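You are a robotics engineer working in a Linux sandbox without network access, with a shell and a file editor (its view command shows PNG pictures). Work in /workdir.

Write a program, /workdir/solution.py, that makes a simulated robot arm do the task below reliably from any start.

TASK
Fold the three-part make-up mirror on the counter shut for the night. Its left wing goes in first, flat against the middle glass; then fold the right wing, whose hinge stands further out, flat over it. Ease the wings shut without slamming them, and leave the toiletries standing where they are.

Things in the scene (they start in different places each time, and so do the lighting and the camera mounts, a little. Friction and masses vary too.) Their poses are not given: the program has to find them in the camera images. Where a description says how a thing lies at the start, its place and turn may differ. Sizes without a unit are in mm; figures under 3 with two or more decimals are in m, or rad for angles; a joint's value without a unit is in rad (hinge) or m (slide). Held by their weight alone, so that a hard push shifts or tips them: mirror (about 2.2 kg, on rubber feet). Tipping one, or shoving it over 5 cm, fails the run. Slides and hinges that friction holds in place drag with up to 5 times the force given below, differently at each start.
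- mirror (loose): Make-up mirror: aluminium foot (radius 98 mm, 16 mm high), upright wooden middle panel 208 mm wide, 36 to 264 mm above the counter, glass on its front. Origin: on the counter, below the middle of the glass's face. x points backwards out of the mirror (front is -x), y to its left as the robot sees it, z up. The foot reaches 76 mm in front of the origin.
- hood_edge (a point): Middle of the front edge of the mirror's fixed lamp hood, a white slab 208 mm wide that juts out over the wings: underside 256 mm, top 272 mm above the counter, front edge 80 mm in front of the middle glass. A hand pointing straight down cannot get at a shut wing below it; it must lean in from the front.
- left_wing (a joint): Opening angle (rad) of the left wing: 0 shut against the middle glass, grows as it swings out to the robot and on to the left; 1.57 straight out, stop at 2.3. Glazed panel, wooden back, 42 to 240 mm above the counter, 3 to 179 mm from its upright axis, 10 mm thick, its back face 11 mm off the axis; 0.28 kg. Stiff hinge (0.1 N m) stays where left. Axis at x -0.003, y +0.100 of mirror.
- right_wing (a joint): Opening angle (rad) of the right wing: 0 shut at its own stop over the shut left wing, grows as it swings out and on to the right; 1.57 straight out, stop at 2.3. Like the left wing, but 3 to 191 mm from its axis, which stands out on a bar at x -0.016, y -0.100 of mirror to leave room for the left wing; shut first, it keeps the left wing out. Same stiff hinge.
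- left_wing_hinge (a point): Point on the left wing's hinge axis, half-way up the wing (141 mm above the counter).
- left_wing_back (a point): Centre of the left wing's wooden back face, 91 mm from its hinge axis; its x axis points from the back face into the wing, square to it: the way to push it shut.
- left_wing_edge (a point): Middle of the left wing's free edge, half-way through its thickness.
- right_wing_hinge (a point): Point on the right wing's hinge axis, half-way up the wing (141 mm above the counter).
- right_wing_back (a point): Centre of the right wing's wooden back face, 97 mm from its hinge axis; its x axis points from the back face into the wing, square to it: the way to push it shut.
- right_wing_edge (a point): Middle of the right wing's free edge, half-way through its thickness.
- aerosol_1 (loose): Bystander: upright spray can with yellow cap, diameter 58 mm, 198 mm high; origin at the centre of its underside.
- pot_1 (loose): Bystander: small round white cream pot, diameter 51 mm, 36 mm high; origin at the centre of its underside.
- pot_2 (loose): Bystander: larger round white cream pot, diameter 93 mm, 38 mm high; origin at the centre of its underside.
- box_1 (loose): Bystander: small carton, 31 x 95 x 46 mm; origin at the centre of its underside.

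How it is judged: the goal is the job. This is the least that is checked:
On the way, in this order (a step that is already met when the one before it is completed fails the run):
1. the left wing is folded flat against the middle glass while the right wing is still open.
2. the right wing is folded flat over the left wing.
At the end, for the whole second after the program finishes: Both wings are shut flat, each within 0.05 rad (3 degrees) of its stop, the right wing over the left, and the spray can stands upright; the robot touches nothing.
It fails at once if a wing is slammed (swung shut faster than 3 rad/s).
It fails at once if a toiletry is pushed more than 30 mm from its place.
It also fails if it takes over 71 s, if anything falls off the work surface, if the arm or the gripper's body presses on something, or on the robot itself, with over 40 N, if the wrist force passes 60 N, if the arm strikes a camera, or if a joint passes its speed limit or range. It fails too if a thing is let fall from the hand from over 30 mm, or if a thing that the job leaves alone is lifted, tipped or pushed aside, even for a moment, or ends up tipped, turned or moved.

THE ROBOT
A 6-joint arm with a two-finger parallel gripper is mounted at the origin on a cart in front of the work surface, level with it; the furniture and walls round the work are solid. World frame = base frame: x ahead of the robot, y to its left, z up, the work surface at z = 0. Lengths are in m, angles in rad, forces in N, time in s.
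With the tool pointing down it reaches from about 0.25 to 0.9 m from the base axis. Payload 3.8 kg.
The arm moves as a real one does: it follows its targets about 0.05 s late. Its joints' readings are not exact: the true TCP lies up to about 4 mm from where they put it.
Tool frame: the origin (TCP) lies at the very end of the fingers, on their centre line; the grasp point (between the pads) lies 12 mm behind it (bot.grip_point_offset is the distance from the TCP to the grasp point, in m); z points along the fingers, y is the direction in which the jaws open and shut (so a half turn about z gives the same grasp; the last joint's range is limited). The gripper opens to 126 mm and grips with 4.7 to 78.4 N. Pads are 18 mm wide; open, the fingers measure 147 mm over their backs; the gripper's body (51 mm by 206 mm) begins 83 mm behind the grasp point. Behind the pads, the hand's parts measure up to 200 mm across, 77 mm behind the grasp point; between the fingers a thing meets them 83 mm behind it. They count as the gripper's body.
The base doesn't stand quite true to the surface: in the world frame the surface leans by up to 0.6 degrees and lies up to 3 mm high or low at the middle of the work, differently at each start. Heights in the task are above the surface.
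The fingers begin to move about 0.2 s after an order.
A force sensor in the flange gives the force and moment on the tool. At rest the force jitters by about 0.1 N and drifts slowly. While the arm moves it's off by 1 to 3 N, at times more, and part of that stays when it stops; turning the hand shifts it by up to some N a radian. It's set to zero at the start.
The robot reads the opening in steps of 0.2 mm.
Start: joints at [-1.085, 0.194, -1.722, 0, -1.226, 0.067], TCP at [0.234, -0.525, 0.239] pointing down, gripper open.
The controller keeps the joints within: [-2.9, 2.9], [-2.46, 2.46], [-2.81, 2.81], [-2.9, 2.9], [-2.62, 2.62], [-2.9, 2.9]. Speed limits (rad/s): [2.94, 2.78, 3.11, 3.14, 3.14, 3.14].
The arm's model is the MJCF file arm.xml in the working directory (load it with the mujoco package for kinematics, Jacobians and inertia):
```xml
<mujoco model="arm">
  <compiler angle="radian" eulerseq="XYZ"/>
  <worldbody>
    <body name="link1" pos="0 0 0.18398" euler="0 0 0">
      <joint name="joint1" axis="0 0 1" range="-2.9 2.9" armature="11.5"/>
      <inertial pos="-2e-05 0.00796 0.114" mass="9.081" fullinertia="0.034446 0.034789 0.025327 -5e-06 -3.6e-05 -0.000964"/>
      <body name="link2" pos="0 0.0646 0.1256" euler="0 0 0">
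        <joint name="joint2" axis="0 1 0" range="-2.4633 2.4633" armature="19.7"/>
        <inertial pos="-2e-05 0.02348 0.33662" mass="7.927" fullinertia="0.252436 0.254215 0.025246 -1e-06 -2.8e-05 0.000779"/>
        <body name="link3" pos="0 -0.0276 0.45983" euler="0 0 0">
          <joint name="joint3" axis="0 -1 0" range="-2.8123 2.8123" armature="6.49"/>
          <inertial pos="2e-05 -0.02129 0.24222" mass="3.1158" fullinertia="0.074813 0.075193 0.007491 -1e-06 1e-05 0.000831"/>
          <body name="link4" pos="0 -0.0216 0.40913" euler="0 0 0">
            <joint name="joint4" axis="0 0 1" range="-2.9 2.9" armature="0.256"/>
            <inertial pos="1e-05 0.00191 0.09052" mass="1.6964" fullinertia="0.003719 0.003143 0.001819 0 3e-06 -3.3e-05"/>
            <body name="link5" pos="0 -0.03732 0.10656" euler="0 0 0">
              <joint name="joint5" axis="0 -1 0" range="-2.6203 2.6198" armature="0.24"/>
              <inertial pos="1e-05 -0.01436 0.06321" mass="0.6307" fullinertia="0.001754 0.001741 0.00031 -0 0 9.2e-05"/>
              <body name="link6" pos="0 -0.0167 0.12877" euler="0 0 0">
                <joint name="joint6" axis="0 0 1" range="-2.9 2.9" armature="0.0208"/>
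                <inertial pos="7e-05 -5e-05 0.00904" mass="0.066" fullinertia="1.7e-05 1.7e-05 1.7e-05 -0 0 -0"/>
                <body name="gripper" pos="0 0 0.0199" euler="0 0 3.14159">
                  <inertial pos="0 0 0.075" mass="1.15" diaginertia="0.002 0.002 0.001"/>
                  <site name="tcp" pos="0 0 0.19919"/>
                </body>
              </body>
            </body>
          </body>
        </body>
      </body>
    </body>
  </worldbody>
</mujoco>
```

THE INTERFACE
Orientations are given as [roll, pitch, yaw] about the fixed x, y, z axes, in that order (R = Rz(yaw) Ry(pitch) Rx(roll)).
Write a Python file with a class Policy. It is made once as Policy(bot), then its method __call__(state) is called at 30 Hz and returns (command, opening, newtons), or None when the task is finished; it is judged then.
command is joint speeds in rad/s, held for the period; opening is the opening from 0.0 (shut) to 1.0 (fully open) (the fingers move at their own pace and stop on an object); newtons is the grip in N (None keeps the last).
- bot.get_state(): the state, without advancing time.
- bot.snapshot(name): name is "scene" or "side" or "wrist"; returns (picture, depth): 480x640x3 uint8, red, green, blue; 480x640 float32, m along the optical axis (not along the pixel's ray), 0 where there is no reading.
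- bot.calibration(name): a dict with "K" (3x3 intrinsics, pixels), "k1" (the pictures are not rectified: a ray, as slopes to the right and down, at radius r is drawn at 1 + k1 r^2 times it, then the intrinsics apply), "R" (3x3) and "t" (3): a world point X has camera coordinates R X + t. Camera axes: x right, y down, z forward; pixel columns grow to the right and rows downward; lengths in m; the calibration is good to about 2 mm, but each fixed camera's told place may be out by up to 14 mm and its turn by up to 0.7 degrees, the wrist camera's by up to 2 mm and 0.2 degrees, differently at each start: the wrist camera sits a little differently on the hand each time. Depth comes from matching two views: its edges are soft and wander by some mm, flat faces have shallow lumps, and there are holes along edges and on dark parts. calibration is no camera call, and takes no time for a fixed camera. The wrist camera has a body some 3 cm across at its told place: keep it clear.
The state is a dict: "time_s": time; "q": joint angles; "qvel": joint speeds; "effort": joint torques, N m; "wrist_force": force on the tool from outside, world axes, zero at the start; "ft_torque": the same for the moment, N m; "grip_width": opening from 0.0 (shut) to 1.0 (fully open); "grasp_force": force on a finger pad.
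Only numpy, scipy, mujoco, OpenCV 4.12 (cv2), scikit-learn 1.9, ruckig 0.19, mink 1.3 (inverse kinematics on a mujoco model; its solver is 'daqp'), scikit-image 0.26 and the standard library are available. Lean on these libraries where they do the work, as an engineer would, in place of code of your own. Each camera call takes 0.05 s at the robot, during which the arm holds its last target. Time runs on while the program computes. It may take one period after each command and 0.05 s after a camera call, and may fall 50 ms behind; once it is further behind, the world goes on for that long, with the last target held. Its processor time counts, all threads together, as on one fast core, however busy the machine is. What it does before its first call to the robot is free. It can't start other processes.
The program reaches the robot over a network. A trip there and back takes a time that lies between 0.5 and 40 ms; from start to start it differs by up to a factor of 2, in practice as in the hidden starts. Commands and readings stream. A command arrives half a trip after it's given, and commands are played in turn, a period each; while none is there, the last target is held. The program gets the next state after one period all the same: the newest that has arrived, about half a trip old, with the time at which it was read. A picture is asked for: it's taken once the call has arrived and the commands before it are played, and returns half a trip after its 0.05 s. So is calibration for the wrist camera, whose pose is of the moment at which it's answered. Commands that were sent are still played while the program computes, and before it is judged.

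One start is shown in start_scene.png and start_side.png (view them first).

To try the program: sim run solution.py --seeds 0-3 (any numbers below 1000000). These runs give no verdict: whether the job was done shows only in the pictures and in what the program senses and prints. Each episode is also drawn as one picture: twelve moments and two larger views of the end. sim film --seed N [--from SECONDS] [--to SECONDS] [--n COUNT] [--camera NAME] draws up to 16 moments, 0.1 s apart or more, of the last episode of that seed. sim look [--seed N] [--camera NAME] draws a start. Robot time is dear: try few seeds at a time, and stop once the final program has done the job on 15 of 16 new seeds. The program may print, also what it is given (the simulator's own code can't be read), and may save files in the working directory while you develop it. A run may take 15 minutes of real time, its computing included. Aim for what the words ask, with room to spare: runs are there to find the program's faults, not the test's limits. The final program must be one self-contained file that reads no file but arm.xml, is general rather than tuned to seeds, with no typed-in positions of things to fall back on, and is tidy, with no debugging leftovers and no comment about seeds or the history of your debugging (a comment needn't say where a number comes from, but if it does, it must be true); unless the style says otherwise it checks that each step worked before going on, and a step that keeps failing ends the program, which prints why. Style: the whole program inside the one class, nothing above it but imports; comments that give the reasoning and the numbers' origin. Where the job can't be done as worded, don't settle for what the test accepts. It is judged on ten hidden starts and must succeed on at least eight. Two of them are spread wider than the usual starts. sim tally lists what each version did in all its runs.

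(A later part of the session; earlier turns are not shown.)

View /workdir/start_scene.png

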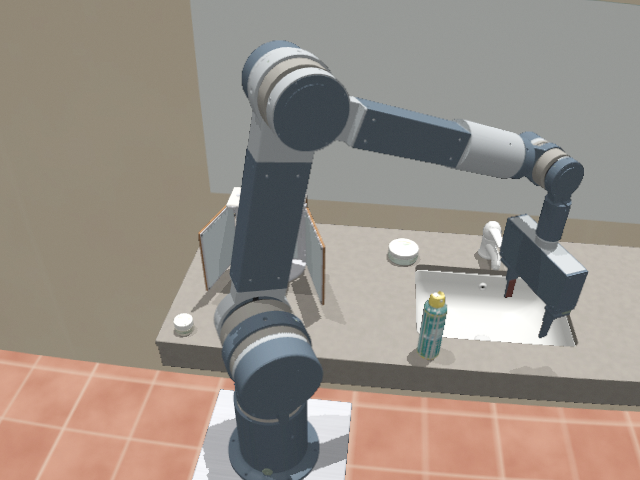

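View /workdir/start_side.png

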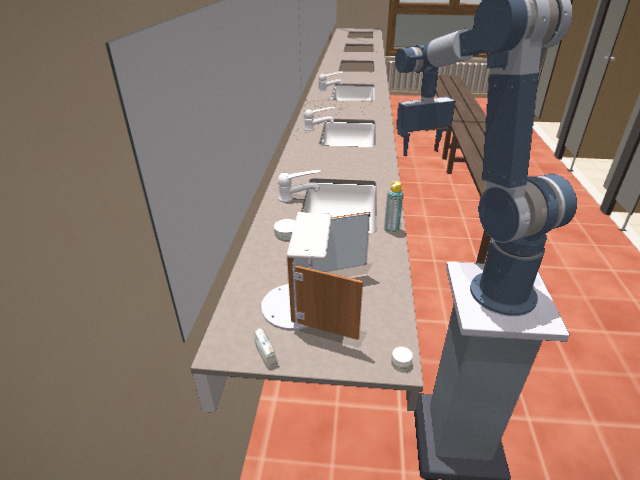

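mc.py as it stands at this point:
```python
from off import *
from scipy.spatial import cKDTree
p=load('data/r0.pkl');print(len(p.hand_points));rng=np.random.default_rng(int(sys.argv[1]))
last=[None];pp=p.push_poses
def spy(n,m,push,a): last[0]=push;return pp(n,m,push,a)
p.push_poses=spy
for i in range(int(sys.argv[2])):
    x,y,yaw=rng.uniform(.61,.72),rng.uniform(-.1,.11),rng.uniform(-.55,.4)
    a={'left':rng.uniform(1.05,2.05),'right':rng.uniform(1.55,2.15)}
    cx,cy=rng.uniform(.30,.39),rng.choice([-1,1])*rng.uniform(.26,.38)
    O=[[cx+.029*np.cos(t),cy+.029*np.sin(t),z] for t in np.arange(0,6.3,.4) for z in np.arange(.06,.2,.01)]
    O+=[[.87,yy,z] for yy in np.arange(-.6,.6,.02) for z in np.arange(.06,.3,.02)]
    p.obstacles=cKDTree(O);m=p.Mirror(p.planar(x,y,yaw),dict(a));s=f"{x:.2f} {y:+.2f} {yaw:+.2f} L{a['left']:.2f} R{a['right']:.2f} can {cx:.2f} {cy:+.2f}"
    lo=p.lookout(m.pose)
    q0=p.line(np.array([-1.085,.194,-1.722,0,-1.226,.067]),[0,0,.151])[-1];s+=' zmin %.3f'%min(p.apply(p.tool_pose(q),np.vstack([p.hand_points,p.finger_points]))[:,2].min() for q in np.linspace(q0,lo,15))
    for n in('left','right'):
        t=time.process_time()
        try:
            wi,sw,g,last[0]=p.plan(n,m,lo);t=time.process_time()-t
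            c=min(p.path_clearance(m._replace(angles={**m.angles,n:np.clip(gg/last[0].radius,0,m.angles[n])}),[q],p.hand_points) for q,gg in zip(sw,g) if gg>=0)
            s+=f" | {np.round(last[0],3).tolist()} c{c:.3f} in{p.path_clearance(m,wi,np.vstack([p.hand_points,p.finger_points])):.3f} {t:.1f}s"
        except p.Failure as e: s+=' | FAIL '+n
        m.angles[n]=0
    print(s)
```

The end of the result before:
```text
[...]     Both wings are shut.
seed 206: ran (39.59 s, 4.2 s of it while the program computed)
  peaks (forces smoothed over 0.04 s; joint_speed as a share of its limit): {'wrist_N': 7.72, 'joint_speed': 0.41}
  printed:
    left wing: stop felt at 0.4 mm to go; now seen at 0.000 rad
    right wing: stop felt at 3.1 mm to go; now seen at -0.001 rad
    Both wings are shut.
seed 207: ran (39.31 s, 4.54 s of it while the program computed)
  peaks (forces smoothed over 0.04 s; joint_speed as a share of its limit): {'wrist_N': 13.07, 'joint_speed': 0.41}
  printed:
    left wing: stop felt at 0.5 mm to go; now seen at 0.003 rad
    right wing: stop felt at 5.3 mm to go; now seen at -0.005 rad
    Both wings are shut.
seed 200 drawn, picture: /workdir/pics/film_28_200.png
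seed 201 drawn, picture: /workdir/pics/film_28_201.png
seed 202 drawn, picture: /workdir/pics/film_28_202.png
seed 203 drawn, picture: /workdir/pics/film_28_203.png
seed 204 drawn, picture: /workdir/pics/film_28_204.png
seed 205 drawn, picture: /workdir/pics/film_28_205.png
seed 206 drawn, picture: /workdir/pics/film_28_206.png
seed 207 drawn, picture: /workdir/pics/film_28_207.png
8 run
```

```bash
cd /workdir; sim run solution.py --seeds 208-215 | grep -v drawn; python -c "
import cv2,numpy as np,glob
for name,rng in(('a',range(200,208)),('b',range(208,216))):
    T=[]
    for s in rng:
        im=cv2.imread(glob.glob(f'pics/film_*_{s}.png')[0]);first=im[:225,:300];last=im[450:675,900:]
        t=np.hstack([np.vstack([first,last])[:, :],im[675:,130:450],im[675:,720:1050]]);cv2.putText(t,str(s),(310,440),0,.8,(0,255,255),2);T.append(t)
    cv2.imwrite(name+'.png',np.vstack([np.hstack(T[i:i+2]) for i in range(0,8,2)]))
"; sim tally
```

View /workdir/a.png

View /workdir/b.png

```text
seed 208: ran (41.49 s, 5.56 s of it while the program computed)
  peaks (forces smoothed over 0.04 s; joint_speed as a share of its limit): {'wrist_N': 9.76, 'joint_speed': 0.4}
  printed:
    left wing: stop felt at 1.3 mm to go; now seen at -0.001 rad
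    right wing: stop felt at 4.7 mm to go; now seen at -0.002 rad
    Both wings are shut.
seed 209: ran (41.53 s, 4.79 s of it while the program computed)
  peaks (forces smoothed over 0.04 s; joint_speed as a share of its limit): {'wrist_N': 8.4, 'joint_speed': 0.41}
  printed:
    left wing: stop felt at -0.6 mm to go; now seen at -0.000 rad
    right wing: stop felt at 1.4 mm to go; now seen at 0.002 rad
    Both wings are shut.
seed 210: ran (39.86 s, 4.53 s of it while the program computed)
  peaks (forces smoothed over 0.04 s; joint_speed as a share of its limit): {'wrist_N': 13.08, 'joint_speed': 0.41}
  printed:
    left wing: stop felt at -1.5 mm to go; now seen at -0.004 rad
    right wing: stop felt at 2.1 mm to go; now seen at -0.007 rad
    Both wings are shut.
seed 211: ran (40.92 s, 5.57 s of it while the program computed)
  peaks (forces smoothed over 0.04 s; joint_speed as a share of its limit): {'wrist_N': 9.28, 'joint_speed': 0.41}
  printed:
    left wing: stop felt at 0.5 mm to go; now seen at 0.005 rad
    right wing: stop felt at 3.5 mm to go; now seen at -0.011 rad
    Both wings are shut.
seed 212: ran (42.97 s, 6.26 s of it while the program computed)
  peaks (forces smoothed over 0.04 s; joint_speed as a share of its limit): {'wrist_N': 8.59, 'joint_speed': 0.41}
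  printed:
    left wing: stop felt at -4.0 mm to go; now seen at 0.002 rad
    right wing: stop felt at -1.1 mm to go; now seen at -0.003 rad
    Both wings are shut.
seed 213: ran (41.99 s, 6.47 s of it while the program computed)
  peaks (forces smoothed over 0.04 s; joint_speed as a share of its limit): {'wrist_N': 8.37, 'joint_speed': 0.41}
  printed:
    left wing: stop felt at 0.1 mm to go; now seen at -0.006 rad
    right wing: stop felt at 3.4 mm to go; now seen at 0.001 rad
    Both wings are shut.
seed 214: ran (40.56 s, 5.21 s of it while the program computed)
  peaks (forces smoothed over 0.04 s; joint_speed as a share of its limit): {'wrist_N': 11.28, 'joint_speed': 0.41}
  printed:
    left wing: stop felt at 0.3 mm to go; now seen at -0.008 rad
    right wing: stop felt at 2.6 mm to go; now seen at 0.005 rad
    Both wings are shut.
seed 215: ran (40.03 s, 5.53 s of it while the program computed)
  peaks (forces smoothed over 0.04 s; joint_speed as a share of its limit): {'wrist_N': 7.84, 'joint_speed': 0.41}
  printed:
    left wing: stop felt at 1.4 mm to go; now seen at -0.007 rad
    right wing: stop felt at 3.0 mm to go; now seen at 0.005 rad
    Both wings are shut.
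8 run
version 1, rec0.py: 1 runs, on seeds 1; peak wrist force 0 N, highest fall 0 mm, largest shift of a thing to be left alone 0 mm
version 2, rec1.py: 3 runs, on seeds 2,7-8; peak wrist force 1 N, highest fall 0 mm, largest shift of a thing to be left alone 0 mm
version 3, dev.py: 1 runs, on seeds 2; peak wrist force 17 N, highest fall 0 mm, largest shift of a thing to be left alone 0 mm
version 4, dev.py: 1 runs, on seeds 2; peak wrist force 11 N, highest fall 0 mm, largest shift of a thing to be left alone 0 mm
version 5, dev.py: 5 runs, on seeds 1,3,5,7-8; peak wrist force 11 N, highest fall 0 mm, largest shift of a thing to be left alone 0 mm
version 6, devretry.py: 1 runs, on seeds 4; peak wrist force 13 N, highest fall 0 mm, largest shift of a thing to be left alone 0 mm
version 7, solution.py: 6 runs, on seeds 100-105; peak wrist force 13 N, highest fall 0 mm, largest shift of a thing to be left alone 0 mm
version 8, dev.py: 1 runs, on seeds 105; peak wrist force 4 N, highest fall 0 mm, largest shift of a thing to be left alone 0 mm
version 9, solution.py as it stands: 17 runs, on seeds 105,200-215; peak wrist force 14 N, highest fall 0 mm, largest shift of a thing to be left alone 0 mm
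```

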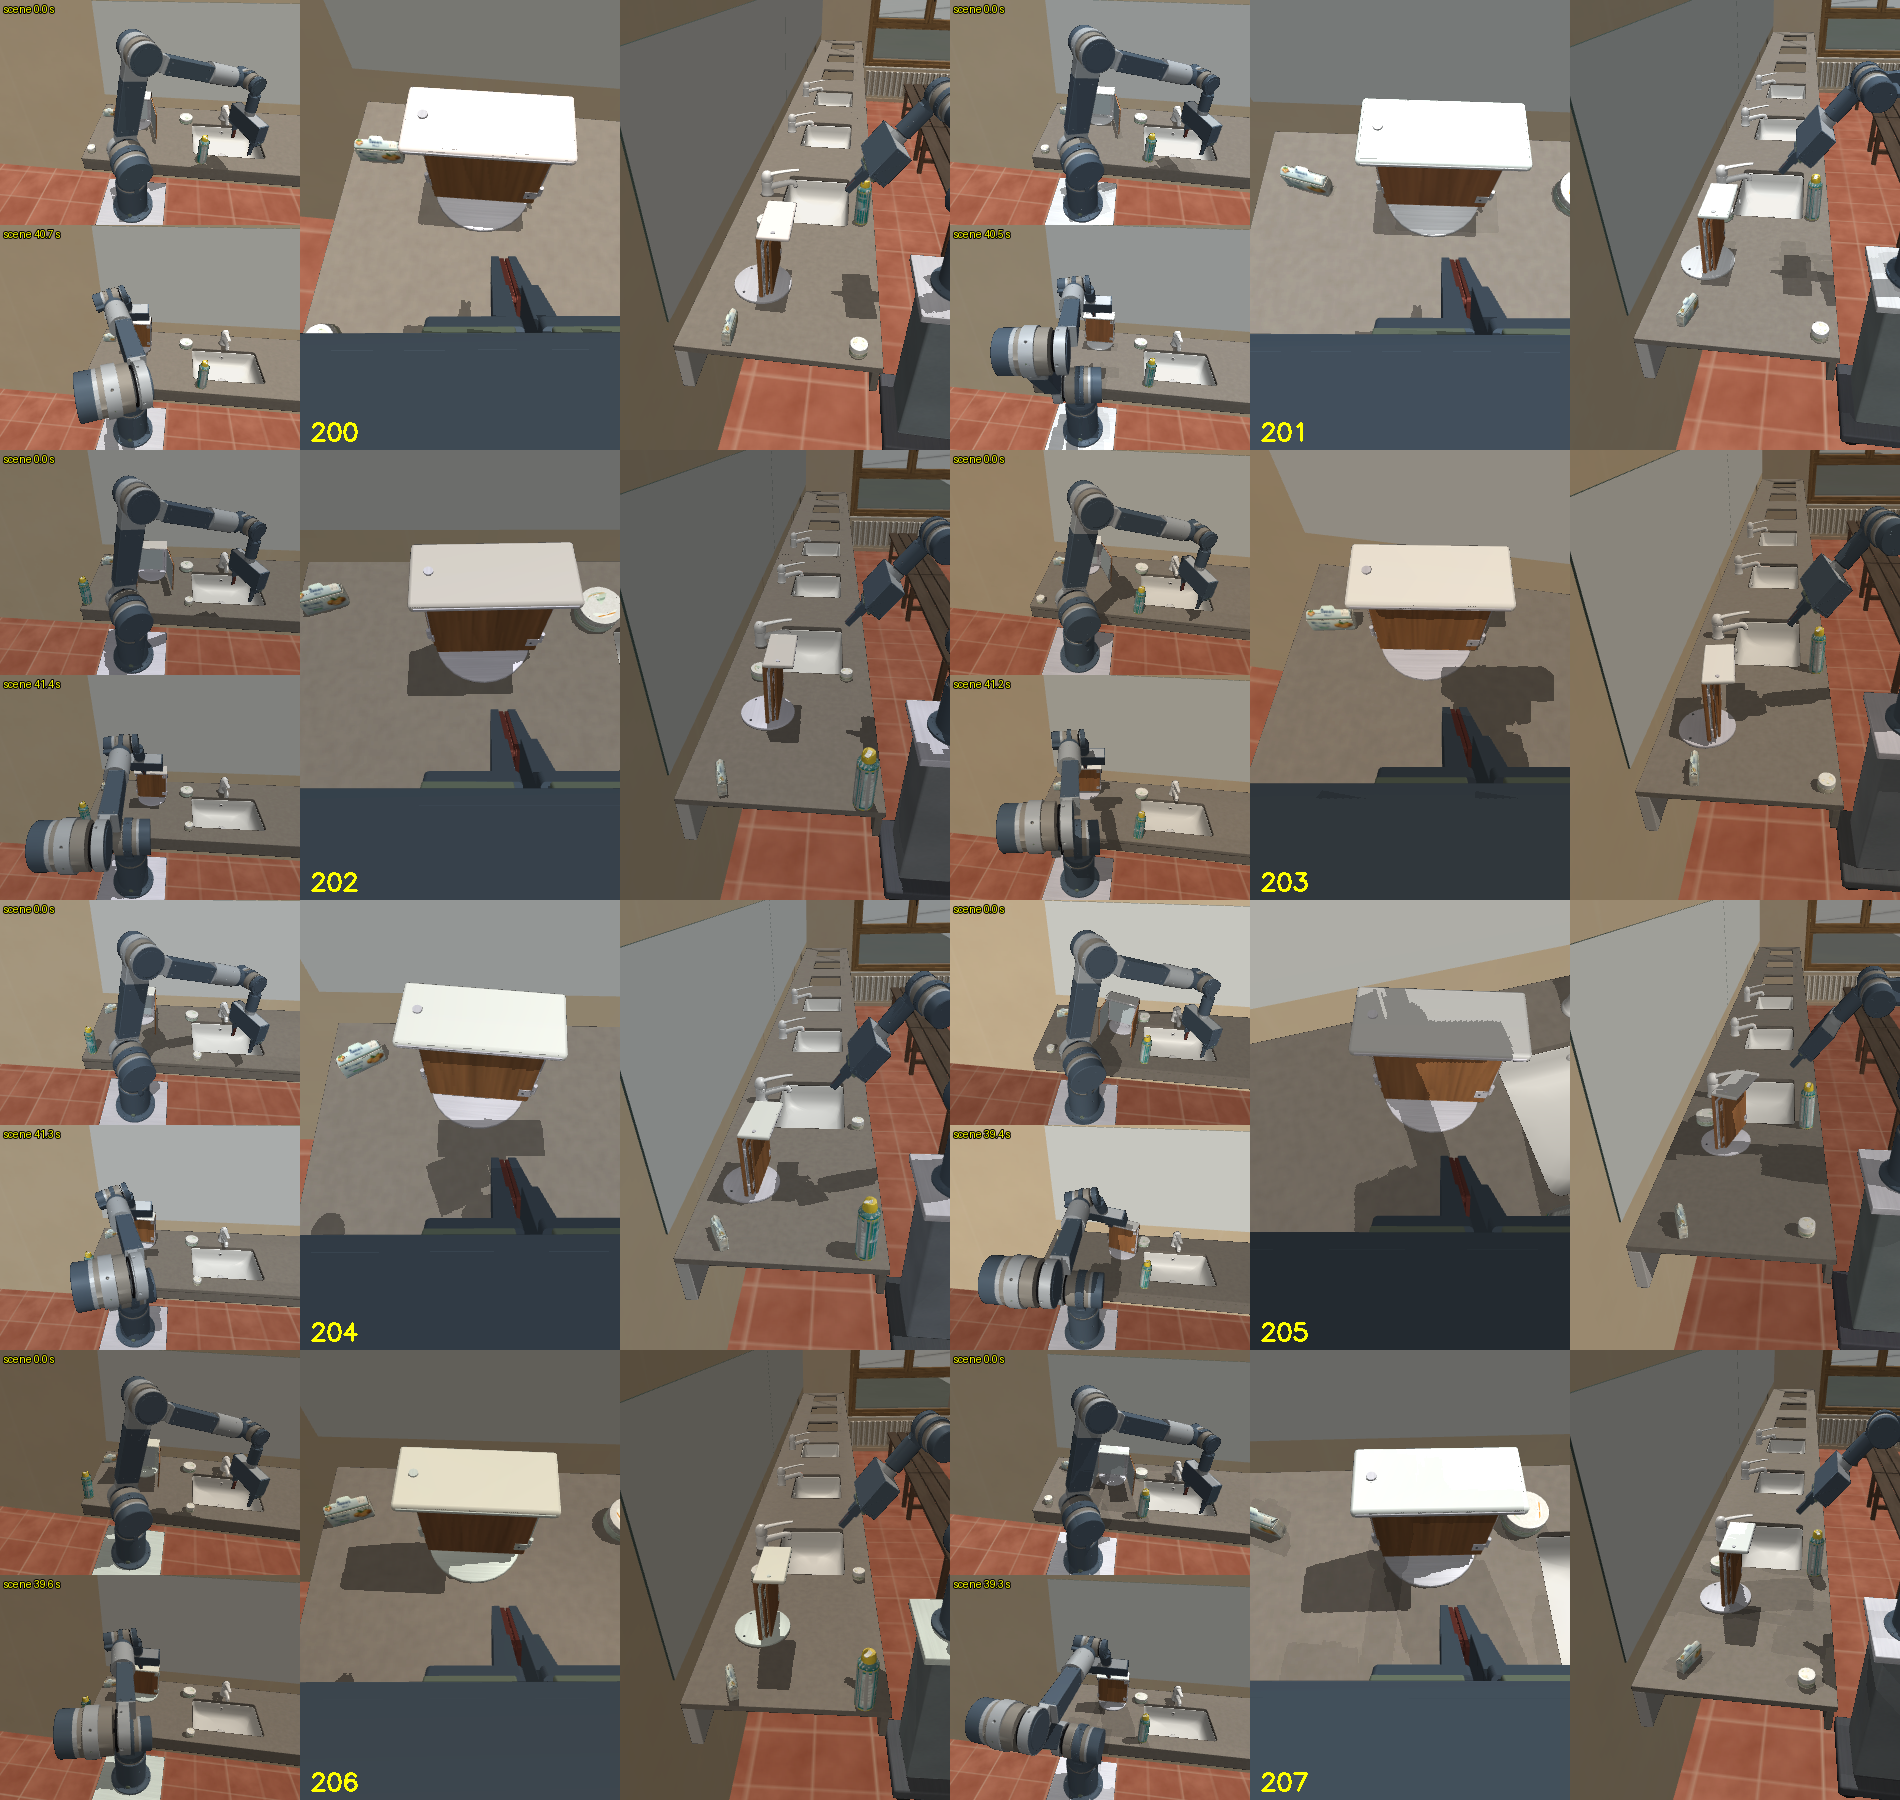

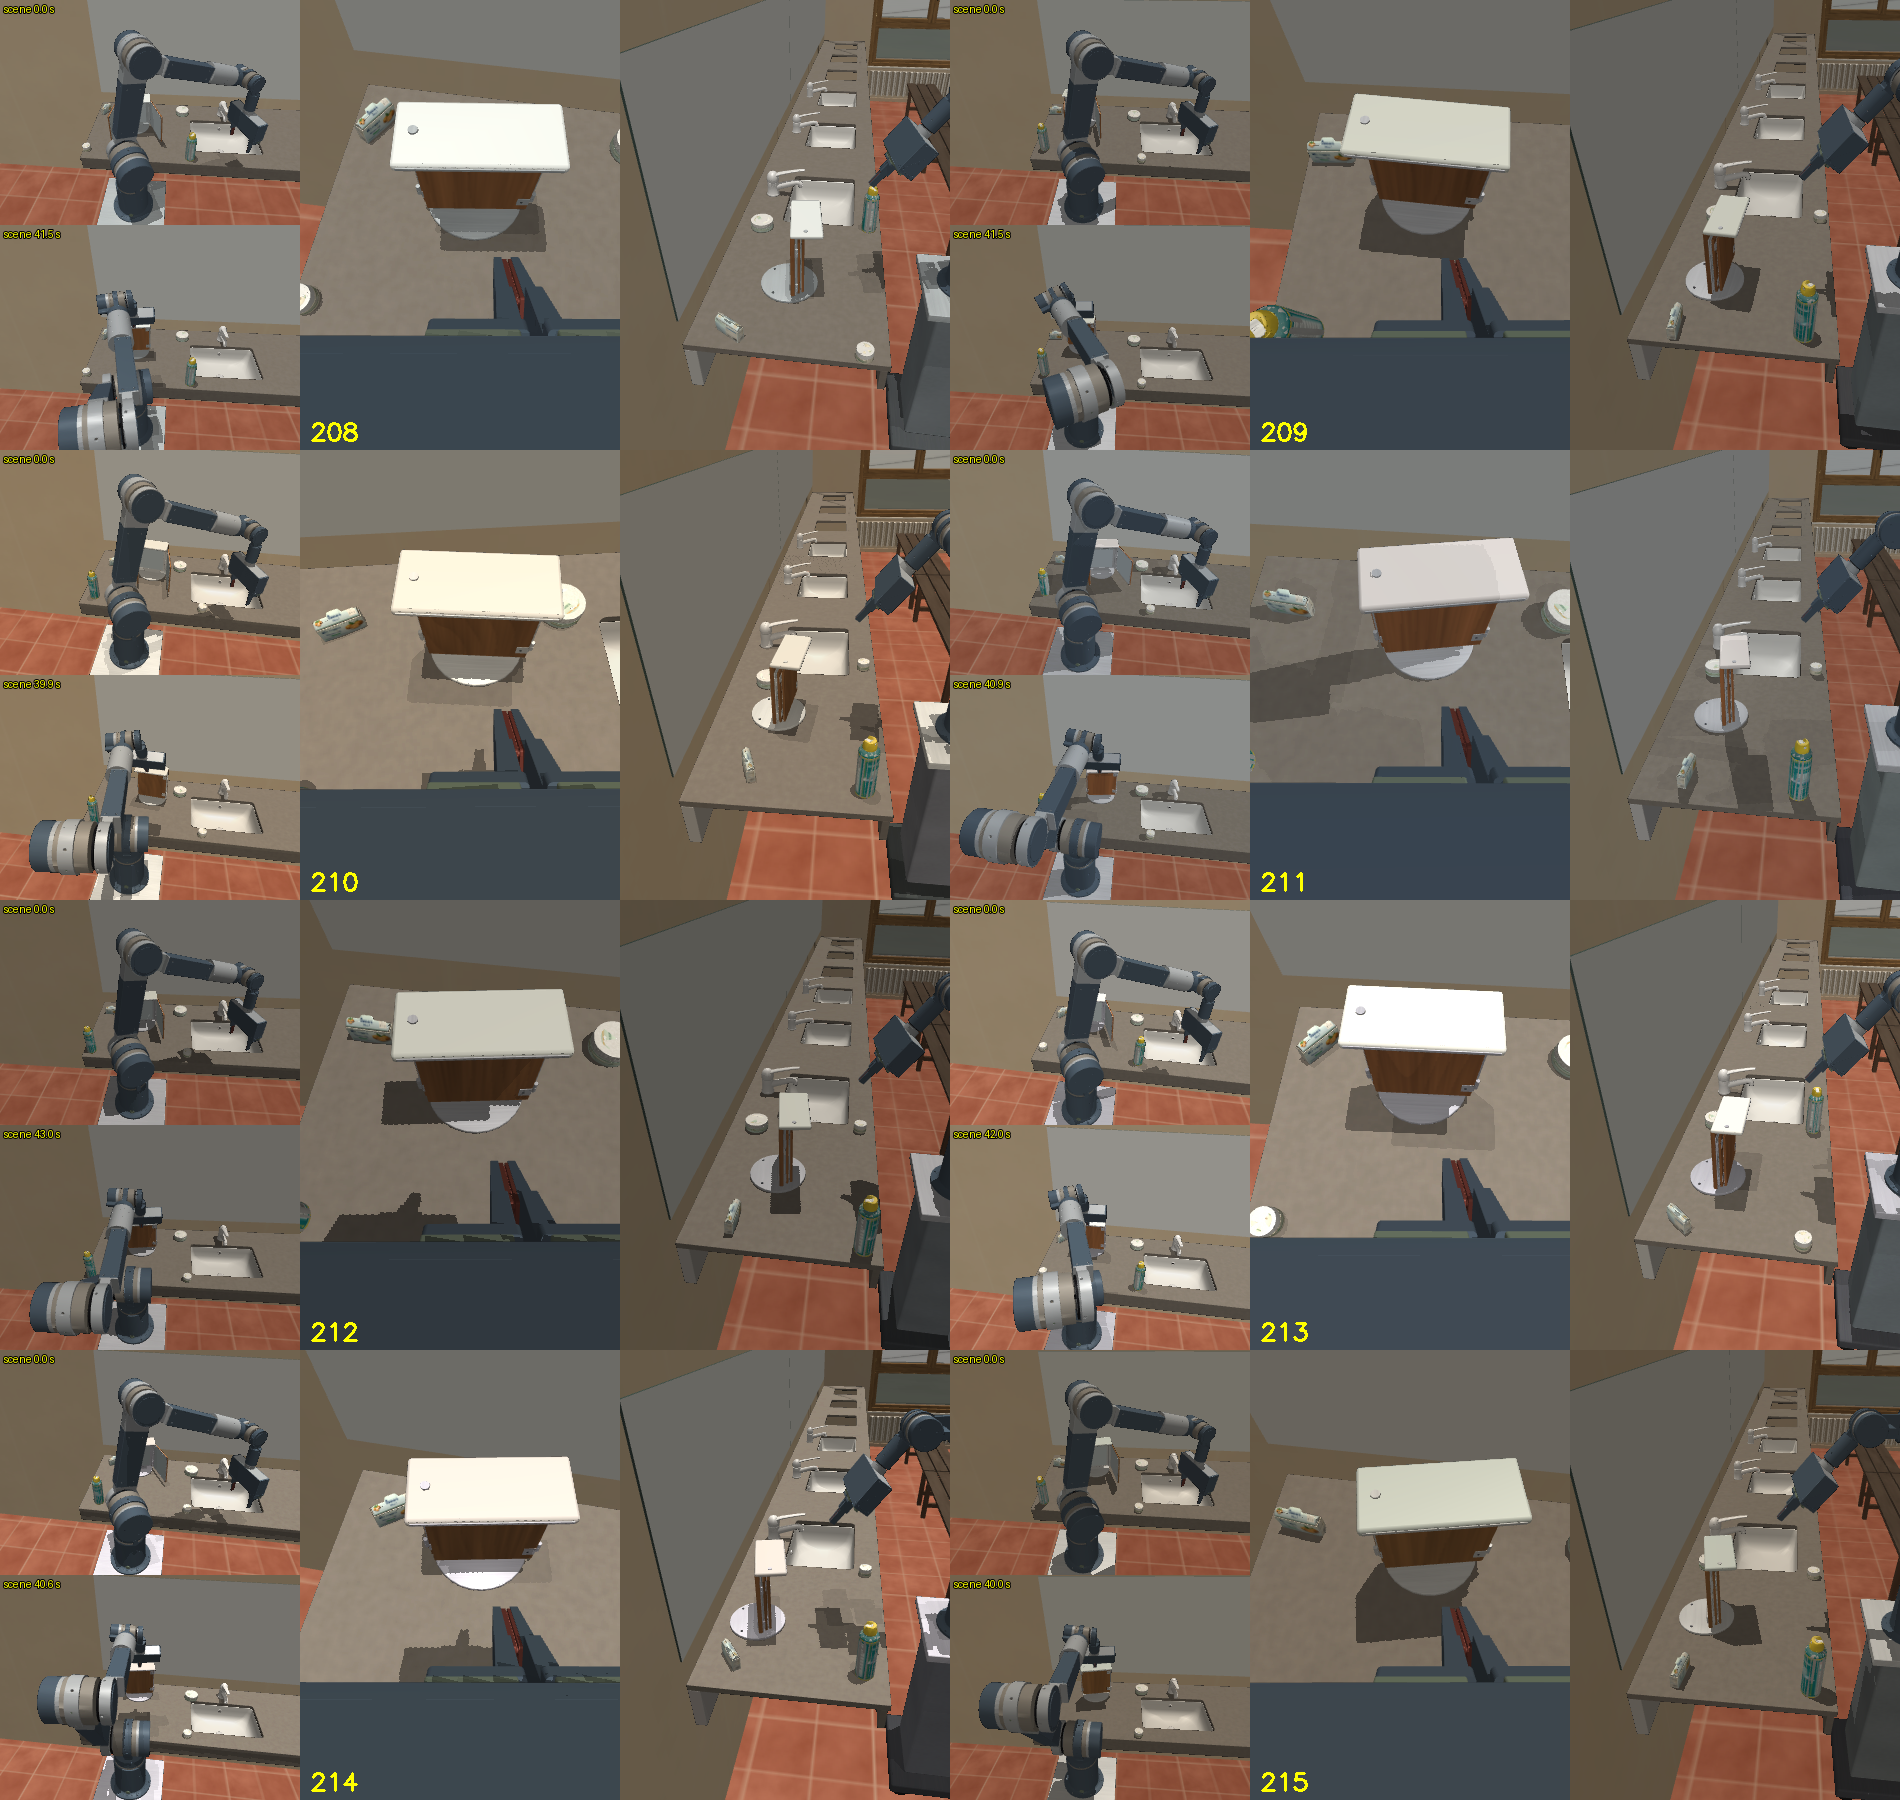

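```bash
cd /workdir; sed -i 's/uniform(.61,.72),rng.uniform(-.1,.11),rng.uniform(-.55,.4)/uniform(.58,.73),rng.uniform(-.12,.18),rng.uniform(-.5,.45)/; s/uniform(1.55,2.15)/uniform(1.6,2.1)/;s/uniform(1.05,2.05)/uniform(1.15,1.95)/; s/uniform(.26,.38)/uniform(.28,.38)/' mc.py; sed -i 's/^    lo=p.lookout(m.pose)/    lo=p.lookout(m.pose);s+=" lo "+str(lo.round(2))+str(p.in_range([lo,lo]))/' mc.py; export OMP_NUM_THREADS=1; for i in 1 2 3 4; do python mc.py 2$i 50 > mc$i.txt 2>&1 & done; wait; cat mc?.txt | grep -E "FAIL|False|Error|Failure| [7-9]\..s| 1[0-9]\..s" | cut -c1-260; cat mc?.txt | grep -c can; grep -oh "zmin [0-9.]*" mc?.txt | sort | head -1
```

```text
0.59 +0.06 -0.20 L1.89 R1.61 can 0.30 +0.29 lo [ 0.6  -0.89 -2.39 -0.41 -1.14  0.73]True zmin 0.373 | FAIL left | [0.1, 0.14, 55.0, 0.2, 0.215, 40.0, 0.7] c0.015 in0.025 4.8s
0.60 +0.01 -0.47 L1.46 R1.79 can 0.36 +0.30 lo [ 0.66 -0.82 -2.38 -0.53 -1.19  1.  ]True zmin 0.373 | [0.1, 0.14, 55.0, 0.2, 0.16, 58.0, 0.85] c0.022 in0.026 1.7s | FAIL right
0.60 +0.08 -0.41 L1.36 R2.06 can 0.31 +0.30 lo [ 0.83 -0.78 -2.37 -0.56 -1.21  1.08]True zmin 0.373 | [0.1, 0.14, 65.0, 0.4, 0.17, 51.0, 0.85] c0.024 in0.026 1.4s | FAIL right
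0.60 +0.05 -0.44 L1.66 R1.62 can 0.35 +0.28 lo [ 0.74 -0.79 -2.37 -0.54 -1.19  1.03]True zmin 0.373 | FAIL left | [0.125, 0.115, 58.0, 0.4, 0.215, 40.0, 0.7] c0.018 in0.027 3.2s
0.62 +0.09 -0.48 L1.52 R1.93 can 0.35 +0.36 lo [ 0.82 -0.69 -2.33 -0.58 -1.17  1.13]True zmin 0.373 | [0.1, 0.14, 65.0, 0.4, 0.215, 58.0, 0.65] c0.021 in0.029 3.3s | FAIL right
200
zmin 0.373
```

```bash
cd /workdir; rm -rf data __pycache__ a.png b.png m.png mc?.txt bak.py dbg.py dev.py devretry.py g.py lg.py mc.py mkdev.py off.py rec0.py rec1.py v.py why.py; ls; sim tally | tail -1
```

```text
arm.xml
pics
solution.py
start_scene.png
start_side.png
version 9, solution.py as it stands: 17 runs, on seeds 105,200-215; peak wrist force 14 N, highest fall 0 mm, largest shift of a thing to be left alone 0 mm
```

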